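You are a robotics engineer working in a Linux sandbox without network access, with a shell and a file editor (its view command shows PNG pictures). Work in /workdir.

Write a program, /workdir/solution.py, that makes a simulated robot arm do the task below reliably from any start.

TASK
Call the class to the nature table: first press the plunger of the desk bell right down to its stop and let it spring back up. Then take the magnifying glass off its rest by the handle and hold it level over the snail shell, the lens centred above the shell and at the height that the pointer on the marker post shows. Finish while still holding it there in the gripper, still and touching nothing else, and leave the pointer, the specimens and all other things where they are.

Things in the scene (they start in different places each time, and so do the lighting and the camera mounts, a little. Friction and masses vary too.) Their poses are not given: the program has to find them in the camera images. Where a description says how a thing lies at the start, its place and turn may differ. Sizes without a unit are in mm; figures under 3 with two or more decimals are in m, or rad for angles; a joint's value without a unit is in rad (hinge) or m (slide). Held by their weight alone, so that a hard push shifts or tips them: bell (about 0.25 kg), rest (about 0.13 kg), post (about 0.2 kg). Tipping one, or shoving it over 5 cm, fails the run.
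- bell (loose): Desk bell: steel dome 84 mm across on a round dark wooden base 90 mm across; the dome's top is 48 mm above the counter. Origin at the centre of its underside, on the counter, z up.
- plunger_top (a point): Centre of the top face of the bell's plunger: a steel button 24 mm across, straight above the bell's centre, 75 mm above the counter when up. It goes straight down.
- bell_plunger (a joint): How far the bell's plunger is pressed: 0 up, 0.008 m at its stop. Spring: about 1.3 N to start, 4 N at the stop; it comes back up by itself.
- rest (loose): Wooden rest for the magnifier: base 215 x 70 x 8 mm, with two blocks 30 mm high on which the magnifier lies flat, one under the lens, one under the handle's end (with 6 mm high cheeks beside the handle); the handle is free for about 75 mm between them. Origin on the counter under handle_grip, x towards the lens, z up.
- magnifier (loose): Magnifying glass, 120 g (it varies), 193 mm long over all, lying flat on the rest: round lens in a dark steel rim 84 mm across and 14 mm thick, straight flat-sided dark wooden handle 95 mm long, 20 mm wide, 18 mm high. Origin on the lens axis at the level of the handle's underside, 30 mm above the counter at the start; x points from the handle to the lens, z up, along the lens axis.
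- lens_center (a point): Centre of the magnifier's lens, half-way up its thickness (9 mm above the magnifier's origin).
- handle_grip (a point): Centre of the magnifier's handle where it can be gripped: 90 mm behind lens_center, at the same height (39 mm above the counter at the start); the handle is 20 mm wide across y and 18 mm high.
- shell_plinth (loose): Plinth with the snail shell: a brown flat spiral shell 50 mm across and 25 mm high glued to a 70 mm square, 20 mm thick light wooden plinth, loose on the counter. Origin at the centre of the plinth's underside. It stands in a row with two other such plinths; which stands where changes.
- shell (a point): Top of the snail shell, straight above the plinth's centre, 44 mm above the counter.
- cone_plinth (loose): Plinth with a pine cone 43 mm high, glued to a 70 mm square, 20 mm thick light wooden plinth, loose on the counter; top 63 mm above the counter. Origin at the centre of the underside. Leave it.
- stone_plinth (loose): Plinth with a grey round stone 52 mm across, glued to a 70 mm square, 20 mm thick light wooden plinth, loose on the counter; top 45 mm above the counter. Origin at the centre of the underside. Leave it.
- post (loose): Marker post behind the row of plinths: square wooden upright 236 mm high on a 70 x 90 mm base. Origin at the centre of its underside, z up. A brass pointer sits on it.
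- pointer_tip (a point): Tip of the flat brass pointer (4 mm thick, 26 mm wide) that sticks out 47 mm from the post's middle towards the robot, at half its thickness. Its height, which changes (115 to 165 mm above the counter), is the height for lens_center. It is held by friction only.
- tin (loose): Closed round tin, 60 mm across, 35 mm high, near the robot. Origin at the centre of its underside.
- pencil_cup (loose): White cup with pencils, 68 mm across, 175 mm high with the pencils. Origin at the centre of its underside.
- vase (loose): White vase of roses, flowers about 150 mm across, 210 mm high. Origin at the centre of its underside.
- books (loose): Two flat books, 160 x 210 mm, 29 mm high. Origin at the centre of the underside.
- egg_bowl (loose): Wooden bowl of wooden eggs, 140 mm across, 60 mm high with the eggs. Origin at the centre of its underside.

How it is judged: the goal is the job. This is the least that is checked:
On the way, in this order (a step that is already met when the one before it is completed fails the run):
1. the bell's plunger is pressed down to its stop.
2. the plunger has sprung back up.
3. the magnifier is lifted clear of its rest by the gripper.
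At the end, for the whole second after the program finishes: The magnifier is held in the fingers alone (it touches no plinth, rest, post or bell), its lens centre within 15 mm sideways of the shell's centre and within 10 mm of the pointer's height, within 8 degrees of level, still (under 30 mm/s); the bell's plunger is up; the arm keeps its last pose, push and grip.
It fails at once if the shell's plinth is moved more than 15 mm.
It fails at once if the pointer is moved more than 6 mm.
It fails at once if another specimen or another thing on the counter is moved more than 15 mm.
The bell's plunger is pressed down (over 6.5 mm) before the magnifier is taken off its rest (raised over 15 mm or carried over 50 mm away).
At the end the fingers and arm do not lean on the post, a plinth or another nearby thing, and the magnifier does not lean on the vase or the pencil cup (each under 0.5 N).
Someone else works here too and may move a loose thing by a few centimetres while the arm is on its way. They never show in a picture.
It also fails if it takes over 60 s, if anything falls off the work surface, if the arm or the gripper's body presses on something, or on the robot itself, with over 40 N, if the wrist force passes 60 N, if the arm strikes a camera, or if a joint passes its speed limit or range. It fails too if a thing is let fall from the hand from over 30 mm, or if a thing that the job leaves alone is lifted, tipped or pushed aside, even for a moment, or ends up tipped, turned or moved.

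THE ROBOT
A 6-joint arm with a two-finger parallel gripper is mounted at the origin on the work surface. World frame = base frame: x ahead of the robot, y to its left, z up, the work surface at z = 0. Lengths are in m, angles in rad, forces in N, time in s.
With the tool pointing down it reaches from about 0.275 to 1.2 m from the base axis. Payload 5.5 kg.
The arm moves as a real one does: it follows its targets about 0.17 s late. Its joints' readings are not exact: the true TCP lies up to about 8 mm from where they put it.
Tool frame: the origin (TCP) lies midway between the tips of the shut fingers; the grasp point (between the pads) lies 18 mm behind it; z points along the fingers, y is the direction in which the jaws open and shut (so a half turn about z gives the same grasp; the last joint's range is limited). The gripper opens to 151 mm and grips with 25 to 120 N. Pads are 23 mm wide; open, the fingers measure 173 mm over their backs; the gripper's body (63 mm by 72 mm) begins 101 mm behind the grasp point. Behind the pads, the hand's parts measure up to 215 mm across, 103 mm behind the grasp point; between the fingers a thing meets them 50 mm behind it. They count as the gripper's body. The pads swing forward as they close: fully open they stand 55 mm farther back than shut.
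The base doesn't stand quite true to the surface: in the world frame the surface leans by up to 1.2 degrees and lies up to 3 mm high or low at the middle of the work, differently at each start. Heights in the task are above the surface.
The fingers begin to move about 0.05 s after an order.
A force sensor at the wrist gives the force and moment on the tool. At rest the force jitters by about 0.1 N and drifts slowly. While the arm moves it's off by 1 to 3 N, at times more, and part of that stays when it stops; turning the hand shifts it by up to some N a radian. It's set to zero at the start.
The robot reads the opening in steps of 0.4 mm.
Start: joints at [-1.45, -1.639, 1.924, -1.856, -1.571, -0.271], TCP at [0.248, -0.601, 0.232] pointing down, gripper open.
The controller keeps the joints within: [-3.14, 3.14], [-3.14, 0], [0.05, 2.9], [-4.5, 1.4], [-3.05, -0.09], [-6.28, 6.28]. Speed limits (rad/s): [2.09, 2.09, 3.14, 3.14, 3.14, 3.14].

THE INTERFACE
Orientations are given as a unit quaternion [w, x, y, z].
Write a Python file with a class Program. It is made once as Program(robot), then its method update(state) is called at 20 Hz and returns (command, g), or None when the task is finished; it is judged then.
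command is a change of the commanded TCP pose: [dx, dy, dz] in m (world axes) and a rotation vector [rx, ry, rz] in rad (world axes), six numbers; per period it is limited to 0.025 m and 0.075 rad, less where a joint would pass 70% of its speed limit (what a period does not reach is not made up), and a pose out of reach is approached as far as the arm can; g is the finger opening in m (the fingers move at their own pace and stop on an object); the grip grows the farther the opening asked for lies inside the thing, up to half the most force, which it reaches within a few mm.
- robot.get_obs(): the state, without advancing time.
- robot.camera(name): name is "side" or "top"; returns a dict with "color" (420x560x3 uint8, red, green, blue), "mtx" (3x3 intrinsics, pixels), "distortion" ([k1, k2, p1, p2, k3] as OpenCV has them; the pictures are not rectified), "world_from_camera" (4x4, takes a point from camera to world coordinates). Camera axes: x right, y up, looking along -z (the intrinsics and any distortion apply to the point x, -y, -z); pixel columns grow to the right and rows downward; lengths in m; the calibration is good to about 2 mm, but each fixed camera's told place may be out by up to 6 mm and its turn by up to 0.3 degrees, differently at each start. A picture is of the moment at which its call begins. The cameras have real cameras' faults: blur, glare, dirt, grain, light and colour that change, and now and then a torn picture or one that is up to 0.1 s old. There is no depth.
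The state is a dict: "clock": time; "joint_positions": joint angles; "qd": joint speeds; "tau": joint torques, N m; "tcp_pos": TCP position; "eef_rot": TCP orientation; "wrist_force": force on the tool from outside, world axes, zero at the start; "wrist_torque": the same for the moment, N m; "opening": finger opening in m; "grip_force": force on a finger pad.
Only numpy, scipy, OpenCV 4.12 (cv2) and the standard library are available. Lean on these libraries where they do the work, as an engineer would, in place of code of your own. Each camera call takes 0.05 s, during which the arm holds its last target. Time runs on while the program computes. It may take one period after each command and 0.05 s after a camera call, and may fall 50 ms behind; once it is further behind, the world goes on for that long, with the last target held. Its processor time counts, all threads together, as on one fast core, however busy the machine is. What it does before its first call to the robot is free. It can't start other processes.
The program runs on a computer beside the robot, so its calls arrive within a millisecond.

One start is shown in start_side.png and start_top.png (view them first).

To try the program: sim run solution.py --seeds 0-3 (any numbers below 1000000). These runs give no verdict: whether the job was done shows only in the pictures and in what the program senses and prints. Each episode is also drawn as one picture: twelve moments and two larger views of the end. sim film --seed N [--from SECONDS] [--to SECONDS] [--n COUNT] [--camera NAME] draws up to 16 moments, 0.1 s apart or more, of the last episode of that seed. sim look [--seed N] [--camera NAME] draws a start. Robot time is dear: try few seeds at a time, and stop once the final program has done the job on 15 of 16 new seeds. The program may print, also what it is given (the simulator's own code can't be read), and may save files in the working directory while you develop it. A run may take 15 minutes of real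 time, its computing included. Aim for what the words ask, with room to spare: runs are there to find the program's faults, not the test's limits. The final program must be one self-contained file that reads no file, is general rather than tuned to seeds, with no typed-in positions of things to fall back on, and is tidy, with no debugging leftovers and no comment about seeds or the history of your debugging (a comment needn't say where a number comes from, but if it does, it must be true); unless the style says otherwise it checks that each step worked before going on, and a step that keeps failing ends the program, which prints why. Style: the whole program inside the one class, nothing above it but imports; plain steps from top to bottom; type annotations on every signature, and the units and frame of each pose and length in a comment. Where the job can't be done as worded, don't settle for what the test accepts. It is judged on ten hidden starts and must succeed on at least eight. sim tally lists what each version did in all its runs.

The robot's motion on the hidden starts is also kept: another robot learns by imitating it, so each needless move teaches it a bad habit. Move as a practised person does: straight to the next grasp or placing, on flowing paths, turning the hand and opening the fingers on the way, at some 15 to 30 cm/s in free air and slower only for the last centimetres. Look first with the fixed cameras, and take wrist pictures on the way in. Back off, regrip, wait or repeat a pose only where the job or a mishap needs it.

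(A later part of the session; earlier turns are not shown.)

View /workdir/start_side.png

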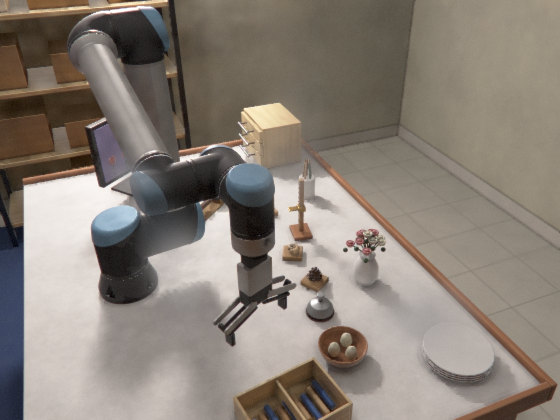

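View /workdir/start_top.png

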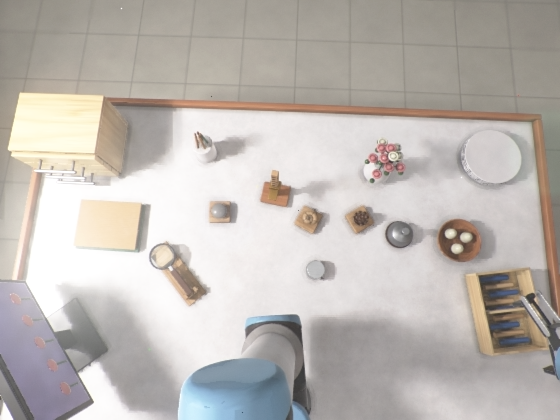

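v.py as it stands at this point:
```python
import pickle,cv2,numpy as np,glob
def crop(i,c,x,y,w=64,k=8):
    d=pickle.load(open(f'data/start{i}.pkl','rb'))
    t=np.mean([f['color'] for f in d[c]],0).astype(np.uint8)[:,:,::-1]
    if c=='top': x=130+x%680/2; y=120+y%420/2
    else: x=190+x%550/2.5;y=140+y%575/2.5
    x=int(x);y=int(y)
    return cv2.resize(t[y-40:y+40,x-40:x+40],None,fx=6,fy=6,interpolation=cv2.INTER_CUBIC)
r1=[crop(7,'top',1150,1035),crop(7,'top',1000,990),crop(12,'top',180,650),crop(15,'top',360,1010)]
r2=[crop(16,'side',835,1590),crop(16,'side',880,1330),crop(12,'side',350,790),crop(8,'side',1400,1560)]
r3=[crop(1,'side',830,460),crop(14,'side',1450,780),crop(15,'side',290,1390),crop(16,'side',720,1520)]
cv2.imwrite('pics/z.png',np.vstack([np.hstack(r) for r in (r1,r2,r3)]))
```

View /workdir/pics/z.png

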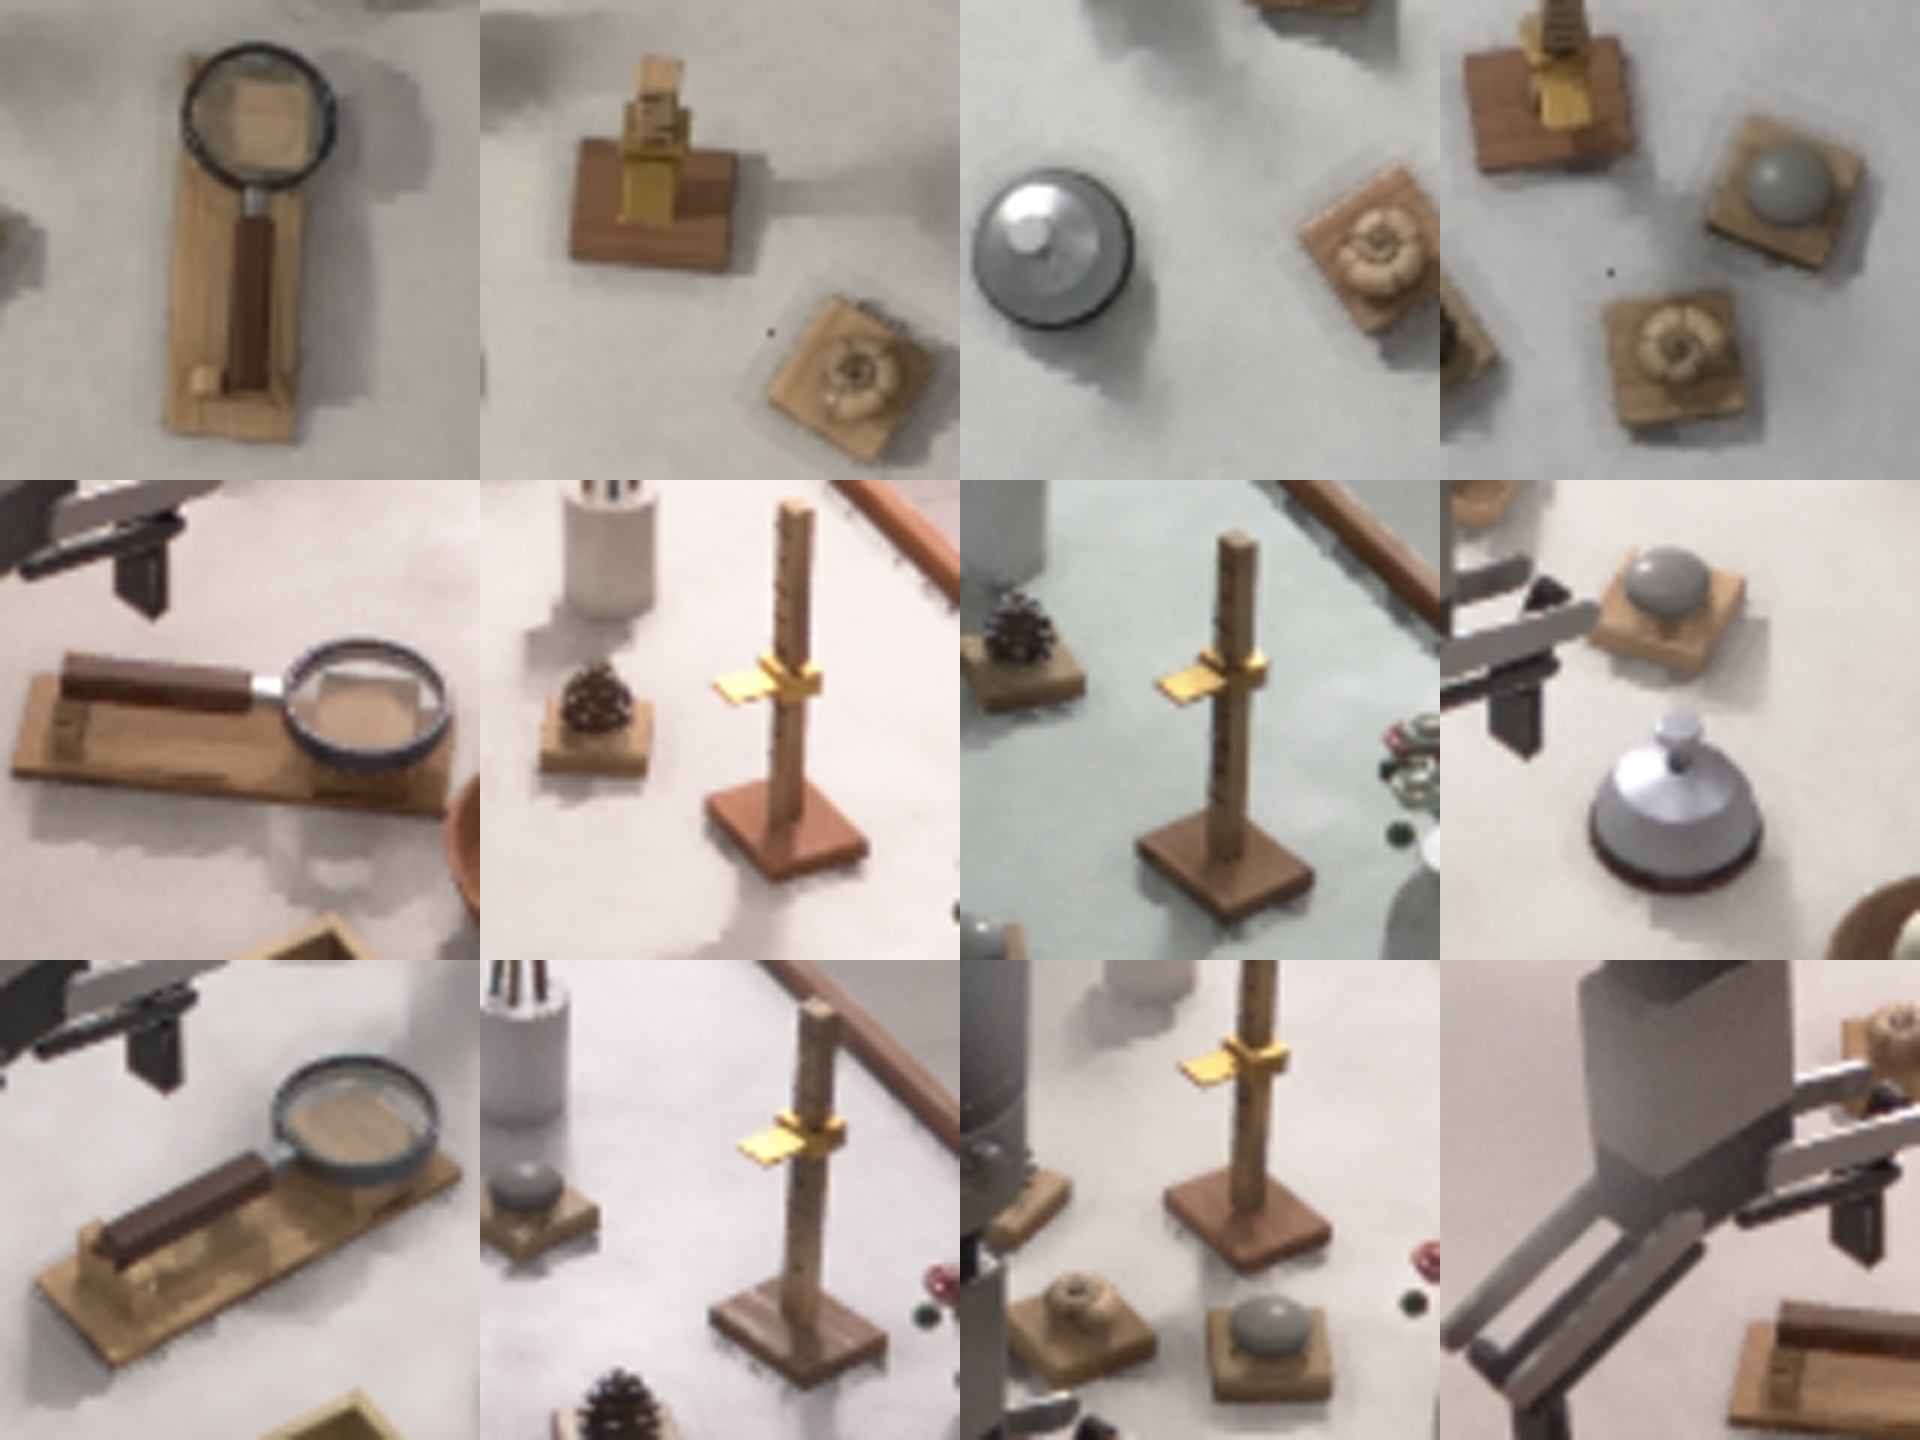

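```bash
cd /workdir; cat > eng.py <<'E'
import cv2, numpy as np, pickle, time
from scipy.spatial.transform import Rotation
cv2.setNumThreads(1)
WOOD=(150,115,75); WOODS=(120,88,55); CT=(190,190,190)
def prism(outline,z0,z1,side,top=None):
    lo=np.c_[outline,np.full(len(outline),z0)]/1000; hi=np.c_[outline,np.full(len(outline),z1)]/1000
    return [(np.r_[lo,hi],side)]+([(hi,top)] if top else [])
def box(x0,x1,w,z0,z1,side,top=None,y=0):
    return prism([(x0,y-w/2),(x1,y-w/2),(x1,y+w/2),(x0,y+w/2)],z0,z1,side,top)
def circ(r,n=20):
    a=np.linspace(0,2*np.pi,n,endpoint=False); return r*np.c_[np.cos(a),np.sin(a)]
def turned(prof,col):
    return [(np.concatenate([np.c_[circ(r),np.full(20,z)] for r,z in prof])/1000,col)]
def ring(r0,r1,z0,z1,col):
    a,b=circ(r0),circ(r1)
    return sum((prism([a[i-1],a[i],b[i],b[i-1]],z0,z1,col) for i in range(20)),[])
def models():
    pl=box(-35,35,70,0,20,WOODS,WOOD)
    glass=box(-61,34,20,-9,9,(65,42,38),(85,58,50))[:0]
    mag=box(-151,-56,20,-9,9,(62,42,38),(82,56,48))+box(-56,-42,12,-6,6,(150,150,155))+ring(36,42,-7,7,(58,60,66))
    rest=box(-170,45,70,0,8,WOODS,WOOD)+box(-22,22,44,8,30,WOODS,(160,135,105))+box(-152,-136,44,8,36,WOODS,WOOD)
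    return dict(
     bell=turned([(45,0),(45,10)],(50,38,36))+turned([(42,10),(37,28),(24,42),(8,48)],(115,115,122))+turned([(4,48),(4,70)],(90,90,95))+turned([(12,69),(12,75)],(160,160,168)),
     magnifier=rest+[(v+[0,0,.039],c) for v,c in mag],
     shell=pl+turned([(22,20),(25,29),(21,37)],(115,88,58))+turned([(21,34),(16,40)],(160,130,92))+turned([(9,40),(4,44)],(100,78,55)),
     cone=pl+turned([(17,21),(23,32),(17,48),(4,63)],(58,42,35)),
     stone=pl+turned([(14,20),(26,30),(23,39),(10,45)],(118,116,112)),
     post=box(-35,35,90,0,12,(100,62,42),(130,82,55))+box(-10,10,20,12,236,(135,102,65),(175,140,105)),
     pointer=box(-16,16,32,-7,7,(150,115,40))+box(-47,-16,26,-2,2,(190,150,55)),
     cup=turned([(34,0),(34,95)],(170,170,170))+turned([(34,95)],(205,205,205))+turned([(12,95),(17,170)],(110,88,72)),
     vase=turned([(30,0),(43,45),(22,115)],(175,175,172))+turned([(15,120),(62,180),(45,205)],(140,100,100)),
    )
def place(parts,pos,yaw):
    R=Rotation.from_rotvec([0,0,yaw]).as_matrix()
    return [(v@R.T+pos,c) for v,c in parts]
def project(cam,p):
    T=cam['world_from_camera']; q=(p-T[:3,3])@T[:3,:3]*[1,-1,-1]
    return cv2.projectPoints(q.reshape(-1,3),np.zeros(3),np.zeros(3),cam['mtx'],cam['distortion'])[0][:,0]
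def ray(cam,px):
    u,v=cv2.undistortPoints(np.array([[px]],float),cam['mtx'],cam['distortion'])[0,0]
    d=cam['world_from_camera'][:3,:3]@[u,-v,-1]; return d/np.linalg.norm(d)
def onplane(cam,px,z):
    d=ray(cam,px);c=cam['world_from_camera'][:3,3]; return c+d*(z-c[2])/d[2]
MIX=np.array([[1/3,1/3,1/3],[1.3,0,-1.3],[-1,2,-1]],np.float32)
def feat(rgb):
    return cv2.transform(np.log(rgb.astype(np.float32)+40),MIX)
def draw(cam,parts,pad=3):
    px=project(cam,np.concatenate([v for v,_ in parts]))
    o=np.floor(px.min(0)).astype(int)-pad; w,h=np.ceil(px.max(0)).astype(int)+pad+1-o
    S=6
    im=np.empty((h*S,w*S,4),np.uint8); im[:]=CT+(0,)
    pts=np.round(((px-o+.5)*S-.5)*16).astype(np.int32); k=0
    for v,c in parts:
        cv2.fillConvexPoly(im,cv2.convexHull(pts[k:k+len(v)]),c+(255,),shift=4); k+=len(v)
    im=cv2.GaussianBlur(cv2.resize(im,(w,h),interpolation=cv2.INTER_AREA),(0,0),.6)
    return im[...,:3],cv2.dilate((im[...,3]>60).astype(np.uint8),np.ones((5,5),np.uint8)),o
def match(cam,parts,reach):
    t,m,o=draw(cam,parts); h,w=m.shape
    win=cv2.getRectSubPix
    P=100
    win=cam['f'][o[1]-reach+P:o[1]+h+reach+P,o[0]-reach+P:o[0]+w+reach+P]
    s=np.nan_to_num(cv2.matchTemplate(win,feat(t),cv2.TM_CCOEFF_NORMED,mask=m))
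    j,i=np.unravel_index(s[1:-1,1:-1].argmax(),(2*reach-1,)*2); i+=1;j+=1
    pk=lambda a:np.clip(.5*(a[0]-a[2])/min(a[0]-2*a[1]+a[2],-1e-6),-1,1)
    return np.array([i+pk(s[j,i-1:i+2]),j+pk(s[j-1:j+2,i])])-reach,s[j,i]
def load(i,c):
    d=pickle.load(open(f'data/start{i}.pkl','rb'))
    cam=dict(d[c][0]); cam['color']=np.median([f['color'] for f in d[c]],0).astype(np.uint8)
    cam['f']=np.pad(feat(cam['color']),((100,100),(100,100),(0,0)),mode='edge'); return cam
E
cat > t1.py <<'E'
from eng import *
M=models()
YAW=dict(bell=[0],magnifier=np.arange(-50,51,10),shell=[0,22,45,68],cone=[0,22,45,68],stone=[0,22,45,68],post=[-15,0,15],cup=[0],vase=[0])
out={}
for i in range(18):
    cam=load(i,'top'); t0=time.process_time(); line=f'{i:2d} '
    res={}
    for n,ys in YAW.items():
        c=[]
        for y in (-.36,-.12,.12,.36):
          for x in ((.72,) if n in('post','cup','vase') else (.55,)):
            for a in ys:
                p=np.array([x,y,0]); sh,s=match(cam,place(M[n],p,np.radians(a)),50 if n in ('post','cup','vase') else 65)
                c.append((s,onplane(cam,project(cam,p)[0]+sh,0),np.radians(a)))
        c.sort(key=lambda e:-e[0]); u=[]
        for e in c:
            if all(np.linalg.norm(e[1]-f[1])>.04 for f in u): u.append(e)
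        r=[]
        for s,p,a in u[:3]:
            for step in (8,4,2,1):
                b=[(match(cam,place(M[n],p,a+np.radians(d)),6),a+np.radians(d)) for d in (-step,0,step)]
                (sh,s),a=max(b,key=lambda e:e[0][1]); p=onplane(cam,project(cam,p)[0]+sh,0)
            r.append((s,p,a))
        r.sort(key=lambda e:-e[0]); res[n]=r[0]
        line+=f'{n[:4]} {r[0][0]:.2f}/{r[1][0] if len(r)>1 else 0:.2f} ({r[0][1][0]:.2f},{r[0][1][1]:5.2f},{np.degrees(r[0][2]):3.0f}) '
    print(line); out[i]=res
pickle.dump(out,open('data/poses.pkl','wb'))
E
time python3 t1.py
```

```text
 0 bell 0.69/0.40 (0.59,-0.27,  6) magn 0.71/0.41 (0.55, 0.15,-44) shel 0.65/0.65 (0.69, 0.26,  1) cone 0.85/0.55 (0.62,-0.02, -4) ston 0.59/0.54 (0.69, 0.11,  5) post 0.79/0.63 (0.69, 0.25,  5) cup 0.59/0.57 (0.59,-0.02, -6) vase 0.48/0.45 (0.65, 0.09, -4) 
 1 bell 0.67/0.43 (0.59, 0.25,  6) magn 0.83/0.53 (0.49,-0.39, 13) shel 0.81/0.69 (0.49, 0.16,  9) cone 0.83/0.66 (0.64, 0.08, 32) ston 0.66/0.58 (0.59,-0.19, 68) post 0.84/0.59 (0.67,-0.08, 16) cup 0.65/0.55 (0.60,-0.46, -2) vase 0.67/0.47 (0.56,-0.47,  5) 
 2 bell 0.68/0.41 (0.48,-0.32,  2) magn 0.75/0.41 (0.52, 0.16,-37) shel 0.74/0.65 (0.70, 0.06,-11) cone 0.84/0.65 (0.50,-0.11, 64) ston 0.76/0.54 (0.59,-0.22, -1) post 0.85/0.66 (0.71,-0.06,-12) cup 0.58/0.54 (0.71, 0.31,  3) vase 0.46/0.44 (0.66,-0.06, -3) 
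 3 bell 0.65/0.45 (0.52, 0.38, -6) magn 0.76/0.49 (0.58,-0.26, 26) shel 0.66/0.63 (0.49,-0.05, 73) cone 0.82/0.68 (0.50,-0.17,  4) ston 0.62/0.46 (0.51, 0.21,  2) post 0.83/0.49 (0.68, 0.00,  7) cup 0.55/0.54 (0.73, 0.26,  2) vase 0.51/0.48 (0.69, 0.52,  7) 
 4 bell 0.68/0.42 (0.51,-0.37,  3) magn 0.71/0.45 (0.56, 0.33,-27) shel 0.78/0.77 (0.57, 0.11, 41) cone 0.84/0.69 (0.57, 0.11, 41) ston 0.74/0.59 (0.52,-0.09,  5) post 0.80/0.71 (0.72, 0.21,-11) cup 0.63/0.59 (0.78, 0.33, -6) vase 0.52/0.46 (0.75,-0.24, 11) 
 5 bell 0.73/0.44 (0.54, 0.29, -9) magn 0.80/0.68 (0.56,-0.34,-20) shel 0.76/0.68 (0.58,-0.21, 58) cone 0.85/0.66 (0.68,-0.07, 71) ston 0.59/0.54 (0.67, 0.25,  7) post 0.80/0.67 (0.67, 0.08,-17) cup 0.68/0.63 (0.62, 0.20, -5) vase 0.44/0.42 (0.63, 0.07,  3) 
 6 bell 0.63/0.37 (0.57,-0.27,  2) magn 0.76/0.40 (0.58, 0.38,  8) shel 0.81/0.67 (0.54, 0.14, 37) cone 0.83/0.66 (0.69,-0.10, 81) ston 0.69/0.61 (0.49,-0.09,  4) post 0.85/0.59 (0.67, 0.12, -2) cup 0.60/0.60 (0.66,-0.09, -1) vase 0.57/0.51 (0.70, 0.52,-15) 
 7 bell 0.68/0.44 (0.52, 0.36,  2) magn 0.82/0.70 (0.66,-0.25,  0) shel 0.77/0.67 (0.58,-0.08, 63) cone 0.86/0.64 (0.44,-0.01, 75) ston 0.77/0.56 (0.55, 0.19, -5) post 0.86/0.46 (0.67, 0.04, -1) cup 0.69/0.55 (0.56,-0.44, -1) vase 0.52/0.48 (0.69, 0.52, -1) 
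 8 bell 0.69/0.37 (0.48,-0.39, -9) magn 0.73/0.60 (0.45, 0.31, 10) shel 0.77/0.67 (0.48,-0.08, 45) cone 0.80/0.63 (0.54, 0.07, 66) ston 0.72/0.57 (0.54,-0.24, 47) post 0.85/0.55 (0.70, 0.03, -2) cup 0.65/0.58 (0.56,-0.48,  9) vase 0.51/0.48 (0.70, 0.52, -3) 
 9 bell 0.67/0.45 (0.55, 0.30, -3) magn 0.78/0.52 (0.52,-0.17, 17) shel 0.69/0.63 (0.60, 0.03, 17) cone 0.78/0.66 (0.55, 0.17,  0) ston 0.70/0.41 (0.51,-0.05, 56) post 0.85/0.69 (0.74,-0.09,-13) cup 0.59/0.54 (0.61, 0.41,  6) vase 0.48/0.45 (0.69,-0.08, -5) 
10 bell 0.70/0.42 (0.41,-0.36, -5) magn 0.76/0.35 (0.63, 0.23,-27) shel 0.71/0.64 (0.60, 0.10, 78) cone 0.83/0.63 (0.56,-0.21, -3) ston 0.73/0.47 (0.68,-0.10, 15) post 0.85/0.56 (0.71, 0.03,  5) cup 0.59/0.52 (0.74, 0.21, 13) vase 0.49/0.48 (0.71,-0.31, 13) 
/workdir/eng.py:64: RuntimeWarning: overflow encountered in scalar multiply
  pk=lambda a:np.clip(.5*(a[0]-a[2])/min(a[0]-2*a[1]+a[2],-1e-6),-1,1)
/workdir/eng.py:64: RuntimeWarning: overflow encountered in scalar subtract
  pk=lambda a:np.clip(.5*(a[0]-a[2])/min(a[0]-2*a[1]+a[2],-1e-6),-1,1)
/workdir/eng.py:64: RuntimeWarning: invalid value encountered in scalar divide
  pk=lambda a:np.clip(.5*(a[0]-a[2])/min(a[0]-2*a[1]+a[2],-1e-6),-1,1)
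/workdir/eng.py:49: RuntimeWarning: invalid value encountered in cast
  o=np.floor(px.min(0)).astype(int)-pad; w,h=np.ceil(px.max(0)).astype(int)+pad+1-o
/workdir/eng.py:52: RuntimeWarning: invalid value encountered in cast
  pts=np.round(((px-o+.5)*S-.5)*16).astype(np.int32); k=0
/workdir/eng.py:61: RuntimeWarning: overflow encountered in scalar add
  win=cam['f'][o[1]-reach+P:o[1]+h+reach+P,o[0]-reach+P:o[0]+w+reach+P]
Traceback (most recent call last):
  File "/workdir/t1.py", line 21, in <module>
    b=[(match(cam,place(M[n],p,a+np.radians(d)),6),a+np.radians(d)) for d in (-step,0,step)]
        ~~~~~^^^^^^^^^^^^^^^^^^^^^^^^^^^^^^^^^^^^^
  File "/workdir/eng.py", line 62, in match
    s=np.nan_to_num(cv2.matchTemplate(win,feat(t),cv2.TM_CCOEFF_NORMED,mask=m))
                    ~~~~~~~~~~~~~~~~~^^^^^^^^^^^^^^^^^^^^^^^^^^^^^^^^^^^^^^^^^
cv2.error: OpenCV(4.12.0) /io/opencv/modules/imgproc/src/templmatch.cpp:767: error: (-215:Assertion failed) _img.size().height >= _templ.size().height && _img.size().width >= _templ.size().width in function 'matchTemplateMask'


real	3m29.007s
user	3m28.617s
sys	0m0.816s
```

```bash
cd /workdir; cat > t2.py <<'E'
from eng import *
M=models(); cam=load(7,'top')
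def T(f,n=20):
    t=time.process_time()
    for _ in range(n): f()
    return round((time.process_time()-t)/n*1e3,2)
for n in ['bell','magnifier','shell']:
    p=place(M[n],np.array([.55,0,0]),.2)
    print(n,T(lambda:place(M[n],np.array([.55,0,0]),.2)),T(lambda:draw(cam,p)),T(lambda:match(cam,p,6)),T(lambda:match(cam,p,60)))
    t,m,o=draw(cam,p); t=feat(t); print(t.shape)
    from scipy import fft
    for r in (6,20,60):
        w=cam['f'][100:100+t.shape[0]+2*r,100:100+t.shape[1]+2*r].copy(); w0=w[...,0].copy(); mm=m.astype(np.float32)
        sz=[fft.next_fast_len(k,True) for k in w.shape[:2]]; st=np.random.rand(4,*w0.shape).astype(np.float32)
        print(r,T(lambda:cv2.matchTemplate(w,t,cv2.TM_CCORR)),T(lambda:cv2.matchTemplate(w0,mm,cv2.TM_CCORR)),T(lambda:cv2.matchTemplate(w,t,cv2.TM_CCOEFF_NORMED)),T(lambda:cv2.filter2D(w,-1,mm)),T(lambda:fft.irfft2(fft.rfft2(st,sz)*fft.rfft2(st,sz))))
print(T(lambda:feat(cam['color'])))
E
python3 t2.py; OPENBLAS_NUM_THREADS=1 python3 t2.py | head -3
```

```text
bell 0.03 0.83 24.47 75.94
(35, 35, 3)
6 5.55 1.86 5.73 7.62 0.16
20 8.72 0.23 8.89 11.1 0.56
60 19.03 0.5 18.87 20.4 1.38
magnifier 0.1 1.42 37.36 88.15
(76, 37, 3)
6 7.87 2.75 7.94 12.17 0.24
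20 11.17 3.77 11.3 14.97 0.45
60 20.98 0.35 21.46 24.61 1.56
shell 0.03 0.73 21.58 73.56
(32, 31, 3)
6 4.95 1.73 4.93 6.78 0.15
20 7.94 0.11 7.99 9.68 0.28
60 17.64 0.32 18.09 18.57 1.25
1.05
bell 0.03 0.81 23.23 75.17
(35, 35, 3)
6 5.28 1.93 5.34 7.46 0.16
```

```bash
cd /workdir; python3 - <<'E'
s=open('eng.py').read()
a=s.index('def match'); b=s.index('def load')
s=s[:a]+'''from scipy import fft
def match(cam,parts,reach):
    t,m,o=draw(cam,parts); h,w=m.shape; P=100
    win=cam['f'][o[1]-reach+P:o[1]+h+reach+P,o[0]-reach+P:o[0]+w+reach+P]
    size=[fft.next_fast_len(k,True) for k in win.shape[:2]]
    def spec(f,m):
        f=np.moveaxis(f-f.mean((0,1)),2,0)
        return fft.rfft2(np.concatenate([np.ones_like(f[:1]),(f*f).sum(0,keepdims=True),f])*m,size)
    A=spec(win,np.ones(win.shape[:2],np.float32)); B=spec(feat(t),m).conj()
    S=fft.irfft2(np.concatenate([A*B[0],A[0]*B[1:],(A[2:]*B[2:]).sum(0,keepdims=True)]),size)[:,:2*reach+1,:2*reach+1]
    n=np.maximum(S[0],1); a,b=S[2:5],S[6:9]
    s=(S[9]-(a*b).sum(0)/n)/np.sqrt(np.maximum(S[1]-(a*a).sum(0)/n,1e-3*n)*np.maximum(S[5]-(b*b).sum(0)/n,1e-3*n))
    j,i=np.unravel_index(s[1:-1,1:-1].argmax(),(2*reach-1,)*2); i+=1;j+=1
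    pk=lambda a:np.clip(.5*(a[0]-a[2])/min(a[0]-2*a[1]+a[2],-1e-6),-1,1)
    return np.array([i+pk(s[j,i-1:i+2]),j+pk(s[j-1:j+2,i])])-reach,s[j,i]
'''+s[b:]
open('eng.py','w').write(s)
E
time python3 t1.py | tail -7
cat > t3.py <<'E'
from eng import *
M=models(); P=pickle.load(open('data/poses.pkl','rb'))
rows=[]
for i in (1,3,7,12,14,16):
    r=[]
    for c in('top','side'):
        cam=load(i,c)
        for n in ('bell','magnifier','shell','post','cup','vase'):
            s,p,a=P[i][n]; parts=place(M[n],p,a); sh,s=match(cam,parts,6)
            t,m,o=draw(cam,parts); o=o+np.round(sh).astype(int); h,w=m.shape
            im=np.zeros((84,2*w+2,3),np.uint8); im[:h,:w]=t[:84]; im[:h,w:2*w]=cam['color'][o[1]:o[1]+h,o[0]:o[0]+w][:84]; 
            if n in('bell','magnifier','shell','post'): r.append(im)
    r=np.hstack(r); rows.append(np.pad(r,((0,0),(0,700-r.shape[1]),(0,0))))
cv2.imwrite('pics/z.png',cv2.resize(np.vstack(rows)[:,:,::-1],None,fx=3,fy=3,interpolation=cv2.INTER_CUBIC))
E
python3 t3.py
```

View /workdir/pics/z.png

```text
11 bell 0.36/0.34 (0.35,-0.41,  1) magn 0.72/0.54 (0.51, 0.18,-16) shel 0.78/0.66 (0.62, 0.02, 20) cone 0.85/0.67 (0.46,-0.22, 15) ston 0.77/0.58 (0.64,-0.13,  0) post 0.80/0.69 (0.69, 0.14,-13) cup 0.60/0.60 (0.63, 0.39,-15) vase 0.52/0.45 (0.68,-0.35, 10) 
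12 bell 0.56/0.43 (0.50, 0.28, 14) magn 0.81/0.41 (0.60,-0.30,-11) shel 0.74/0.60 (0.50, 0.10, 34) cone 0.77/0.64 (0.67, 0.14,-10) ston 0.65/0.56 (0.51,-0.13, 69) post 0.78/0.58 (0.70,-0.10, 10) cup 0.65/0.56 (0.71, 0.28,  3) vase 0.48/0.37 (0.65,-0.09, 11) 
13 bell 0.67/0.44 (0.63, 0.22, -1) magn 0.81/0.54 (0.41,-0.31,-24) shel 0.82/0.61 (0.51,-0.09, 54) cone 0.85/0.61 (0.56, 0.10, 39) ston 0.75/0.38 (0.60,-0.01, 65) post 0.85/0.68 (0.69,-0.08,-13) cup 0.54/0.53 (0.74,-0.22, -7) vase 0.46/0.44 (0.66,-0.08, -1) 
14 bell 0.78/0.49 (0.58, 0.35,-14) magn 0.81/0.80 (0.54,-0.27, 16) shel 0.65/0.65 (0.60,-0.15, 76) cone 0.85/0.64 (0.60,-0.15, 74) ston 0.64/0.54 (0.65, 0.11, 22) post 0.82/0.57 (0.75,-0.07, 14) cup 0.60/0.58 (0.69,-0.04, -5) vase 0.47/0.41 (0.71,-0.06, -6) 
15 bell 0.57/0.44 (0.38,-0.27, -9) magn 0.80/0.59 (0.51, 0.23,-25) shel 0.75/0.66 (0.53,-0.07, 11) cone 0.86/0.68 (0.54, 0.08, 38) ston 0.73/0.57 (0.63,-0.13, 70) post 0.83/0.44 (0.68, 0.00, 11) cup 0.54/0.52 (0.64, 0.22, -1) vase 0.50/0.46 (0.69, 0.53,  5) 
16 bell 0.72/0.40 (0.56, 0.29,  6) magn 0.80/0.71 (0.48,-0.44,-30) shel 0.72/0.62 (0.50,-0.17, 71) cone 0.84/0.66 (0.64, 0.11, 62) ston 0.67/0.54 (0.53, 0.14, 77) post 0.80/0.40 (0.72,-0.02,  4) cup 0.63/0.57 (0.72, 0.28,  5) vase 0.48/0.46 (0.73, 0.52,  9) 
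17 bell 0.53/0.44 (0.42,-0.37, 13) magn 0.79/0.55 (0.53, 0.13,-24) shel 0.79/0.65 (0.58, 0.01, 48) cone 0.84/0.68 (0.66, 0.16, 79) ston 0.75/0.59 (0.47,-0.23, 52) post 0.86/0.70 (0.71,-0.04, 12) cup 0.59/0.59 (0.69,-0.27, -2) vase 0.54/0.53 (0.72,-0.28, -2) 

real	0m34.189s
user	0m33.790s
sys	0m0.970s
Traceback (most recent call last):
  File "/workdir/t3.py", line 13, in <module>
    r=np.hstack(r); rows.append(np.pad(r,((0,0),(0,700-r.shape[1]),(0,0))))
                                ~~~~~~^^^^^^^^^^^^^^^^^^^^^^^^^^^^^^^^^^^^
ValueError: index can't contain negative values
```

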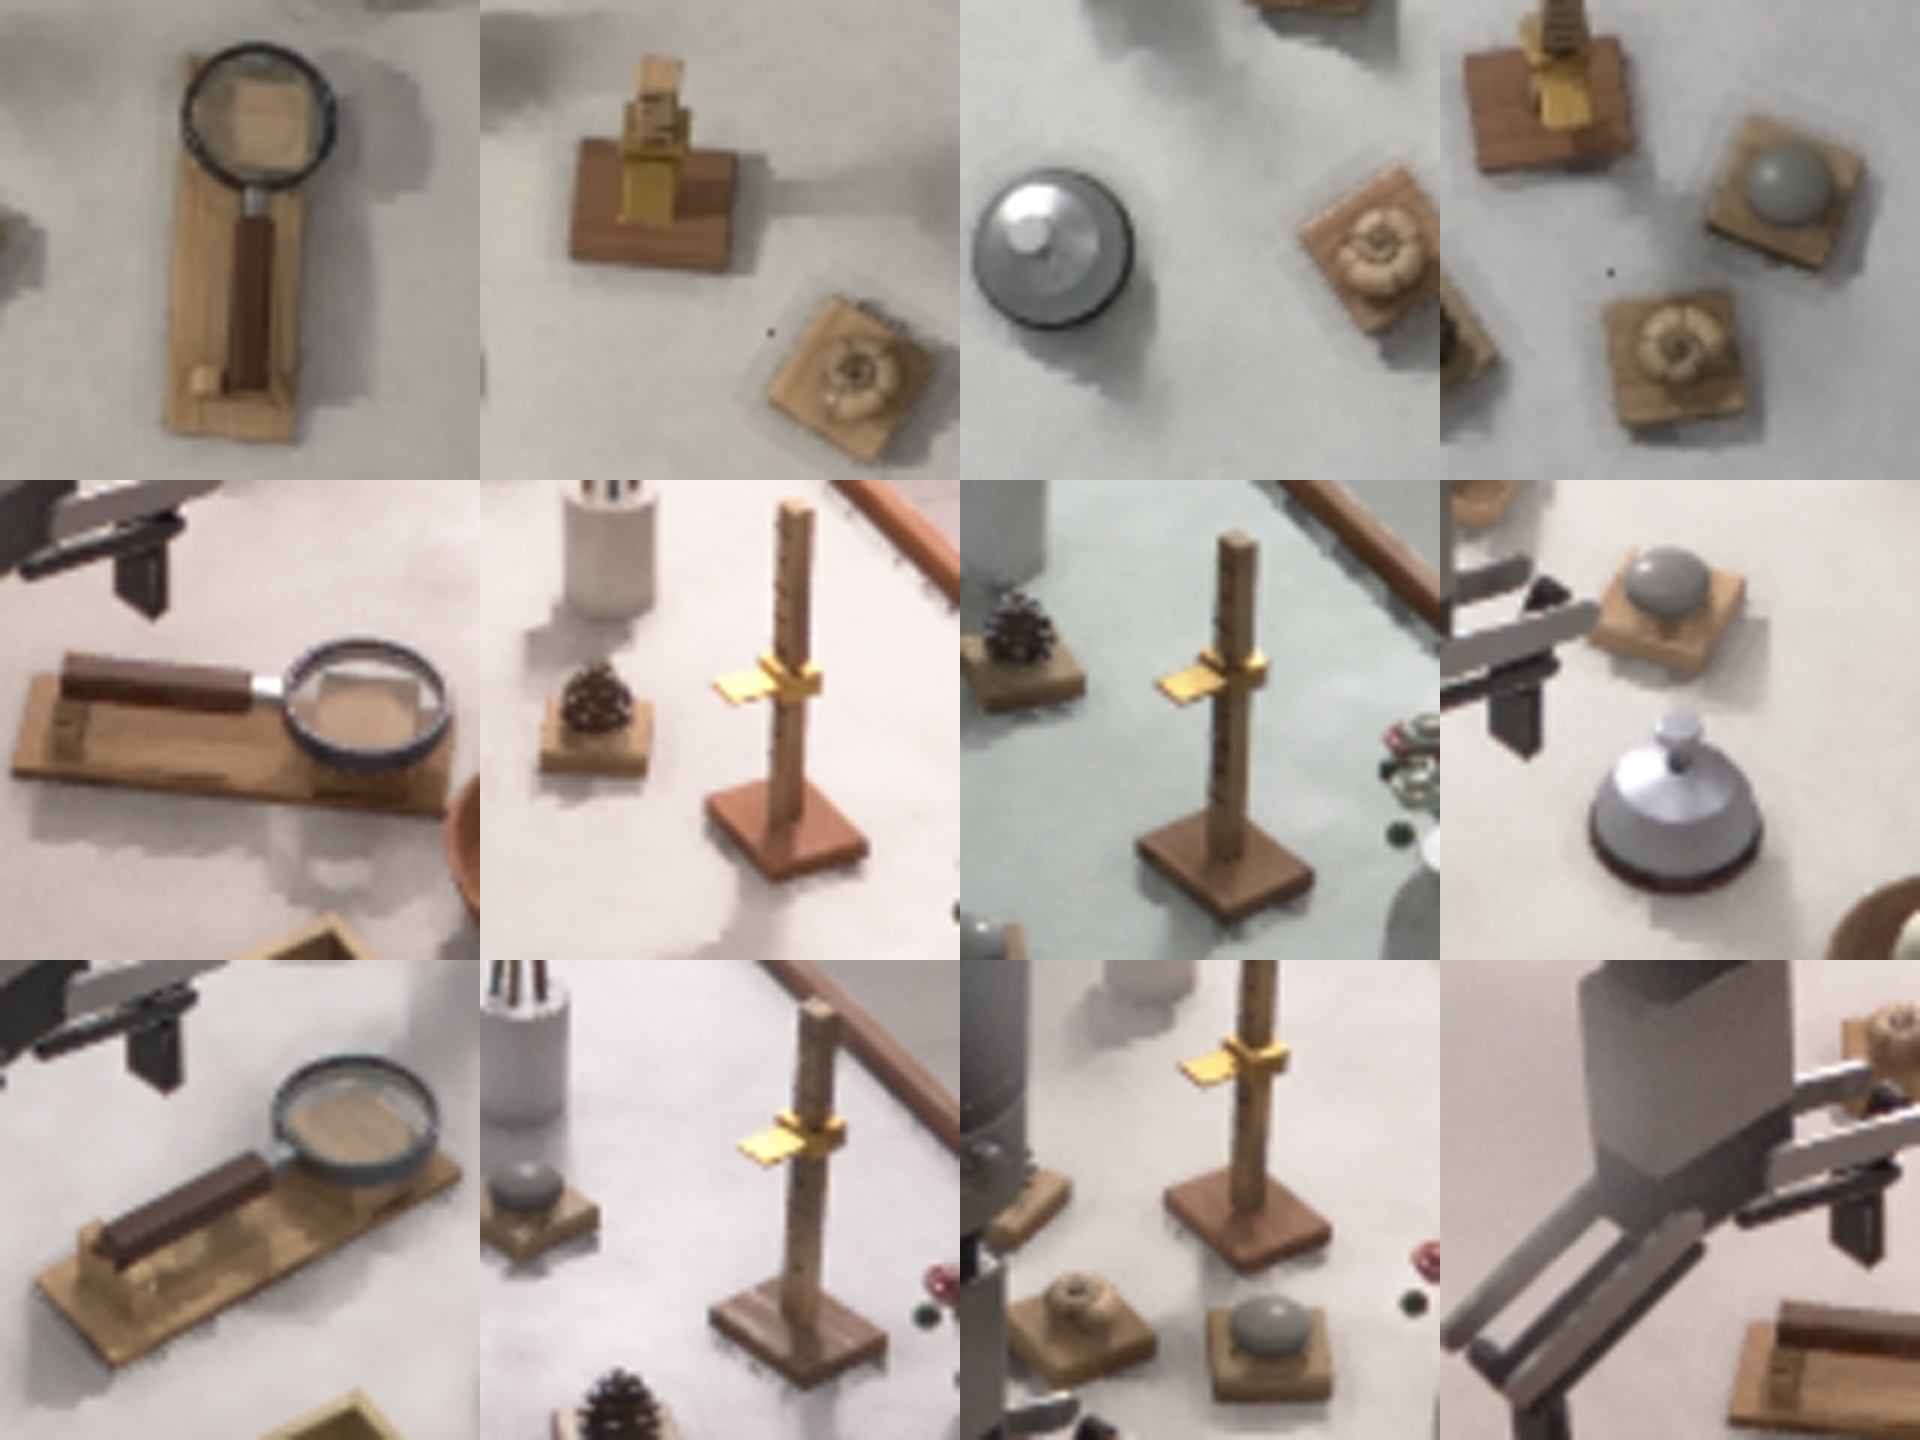

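```bash
cd /workdir; sed -i 's/rows.append(np.pad(r,((0,0),(0,700-r.shape\[1\]),(0,0))))/rows.append(np.pad(r,((0,0),(0,900-r.shape[1]),(0,0)))[:,:690])/' t3.py; python3 t3.py
```

View /workdir/pics/z.png

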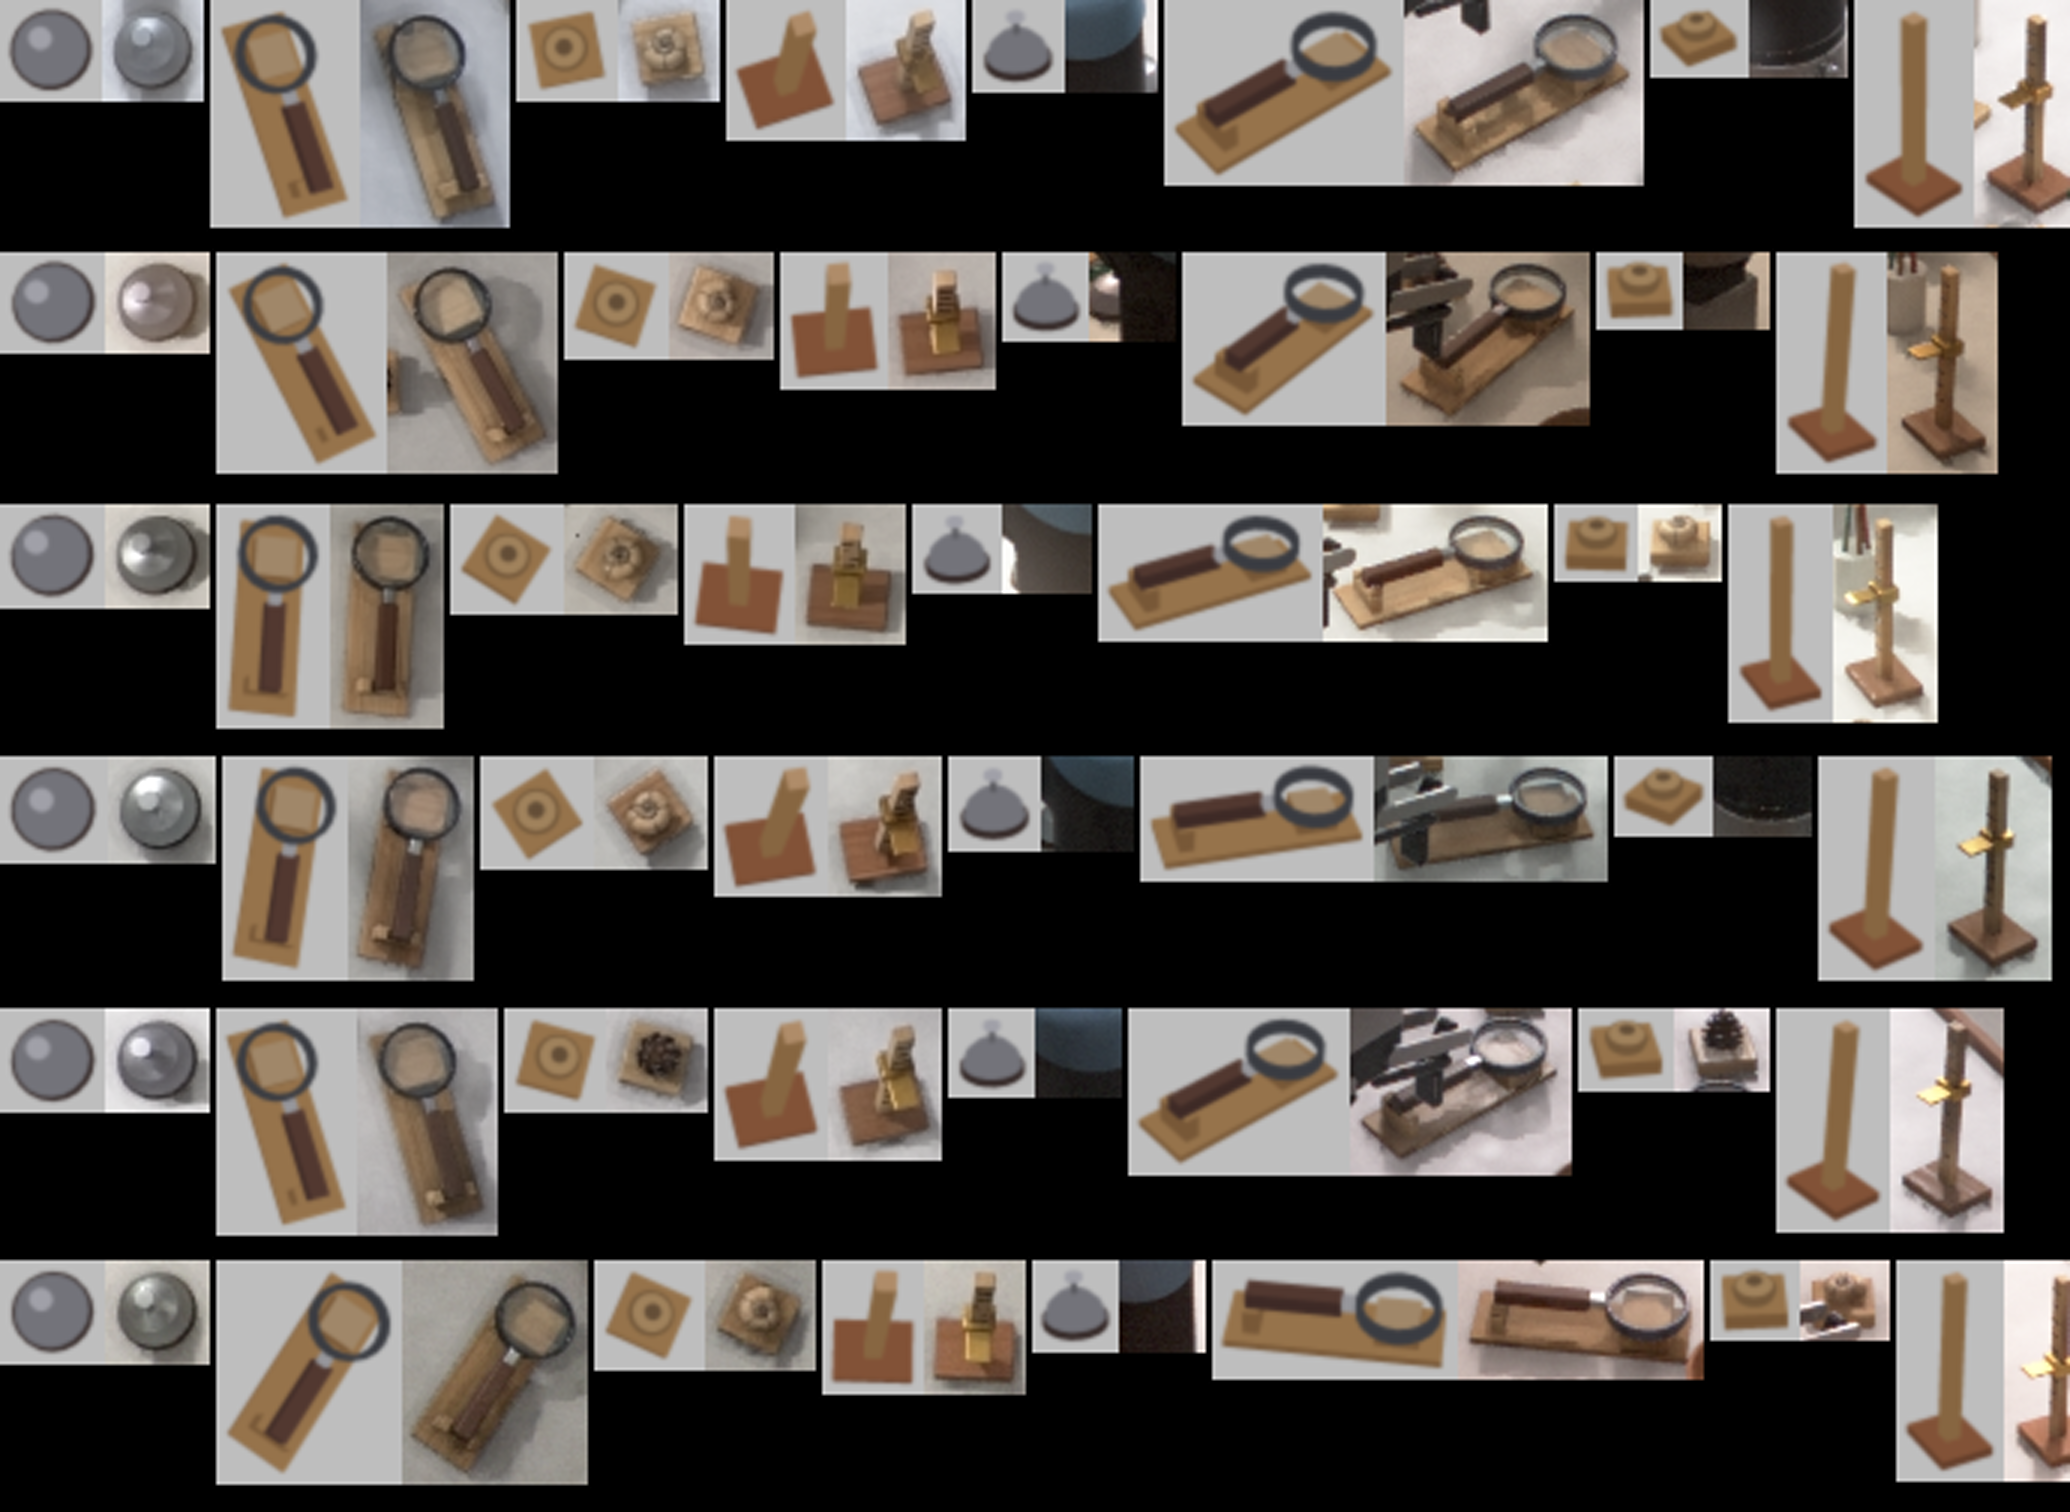

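```bash
cd /workdir; python3 - <<'E'
import pickle,numpy as np
P=pickle.load(open('data/poses.pkl','rb'))
D={}
for i in (7,10):
    T=pickle.load(open(f'data/start{i}.pkl','rb'))['top'][0]['world_from_camera']
    D[i]=dict(cam=T[:3,3].tolist(),**{n:[*map(float,P[i][n][1][:2]),float(P[i][n][2])] for n in('bell','magnifier','shell')})
open('probe.py','w').write('D='+repr(D)+'''
import numpy as np,pickle
from scipy.spatial.transform import Rotation as Ro
class Program:
    def __init__(s,r): s.r=r; s.gen=s.run(); s.log=[]; s.pics=[]
    def update(s,st):
        s.st=st; s.log.append((st,getattr(s,'p',st['tcp_pos']).copy()))
        c=next(s.gen,None)
        if c is None: pickle.dump((s.log,s.pics),open(f'data/probe{s.seed}.pkl','wb'))
        return c
    def pic(s,n):
        st=s.r.get_obs(); s.pics.append((n,st,s.r.camera(n),s.tag))
    def go(s,p,yaw,v,g,pics=0,stop=None):
        p0,y0=s.p.copy(),s.yaw; T=max(np.linalg.norm(p-p0)/v,abs(yaw-y0)/.6,.05); t0=s.r.get_obs()['clock'];k=0
        while True:
            k+=1
            if pics and k%pics==0: s.pic(['top','side'][k//pics%2])
            u=min(1,(s.r.get_obs()['clock']-t0+.05)/T); q=p0+(p-p0)*u; y=y0+(yaw-y0)*u
            c=np.r_[q-s.p,0,0,y-s.yaw]; s.p,s.yaw=q,y
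            yield c,g
            if u>=1 or (stop and stop()): return
    def wait(s,n,g,pics=False):
        for _ in range(n): yield np.zeros(6),g
        if pics: s.pic('top'); s.pic('side')
    def run(s):
        s.tag='start'; s.pic('top'); s.pic('side'); c=s.pics[0][2]['world_from_camera'][:3,3]
        s.seed=min(D,key=lambda i:np.linalg.norm(c-D[i]['cam'])); d=D[s.seed]
        s.p=s.st['tcp_pos'].copy(); R=Ro.from_quat(s.st['eef_rot'],scalar_first=True).as_matrix(); s.yaw=np.arctan2(R[1,0],R[0,0])
        mx,my,ma=d['magnifier']; b=np.r_[d['bell'][:2],0]; u=np.array([np.cos(ma),np.sin(ma),0]); h=np.r_[mx,my,0]-.09*u; Z=np.array([0,0,1.])
        s.tag='tobell'; yield from s.go(b+.13*Z,ma,.22,0,3)
        yield from s.go(b+.095*Z,ma,.08,0,1); yield from s.wait(6,0,True)
        f0=s.st['wrist_force'][2]; s.tag='press'
        yield from s.go(b+.05*Z,ma,.008,0,0,lambda:s.st['wrist_force'][2]-f0>7)
        yield from s.wait(6,0,True)
        yield from s.go(b+.13*Z,ma,.1,0)
        s.tag='tomag'; yield from s.go(h+.12*Z,ma,.22,.05,2)
        yield from s.go(h+.06*Z,ma,.08,.05,1); yield from s.wait(6,.05,True)
        yield from s.go(h+.026*Z,ma,.05,.05,1); yield from s.wait(6,.05,True)
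        s.tag='grip'; yield from s.wait(16,0,True)
        s.tag='lift'; yield from s.go(h+.11*Z-.03*u,ma,.1,0,1); yield from s.wait(6,0,True)
        s.tag='carry'; yield from s.go(np.r_[d['shell'][:2],.12]-.09*u,ma,.15,0,2); yield from s.wait(8,0,True)
''')
E
sim run probe.py --seeds 7,10
```

```text
seed 7: stopped at 17.85 s: the program stopped with an error, or used up its computing time (17.85 s)
  peaks (forces smoothed over 0.04 s; joint_speed as a share of its limit): {'wrist_N': 18.84, 'joint_speed': 0.3}
  printed:
    Traceback (most recent call last):
      File "/workdir/probe.py", line 9, in update
        if c is None: pickle.dump((s.log,s.pics),open(f'data/probe{s.seed}.pkl','wb'))
                      ~~~~~~~~~~~^^^^^^^^^^^^^^^^^^^^^^^^^^^^^^^^^^^^^^^^^^^^^^^^^^^^^
    OSError: [Errno 27] File too large
seed 10: ran (16.65 s)
  peaks (forces smoothed over 0.04 s; joint_speed as a share of its limit): {'wrist_N': 23.7, 'joint_speed': 0.25}
seed 7 drawn, picture: /workdir/pics/film_20_7.png
seed 10 drawn, picture: /workdir/pics/film_20_10.png
2 run
```

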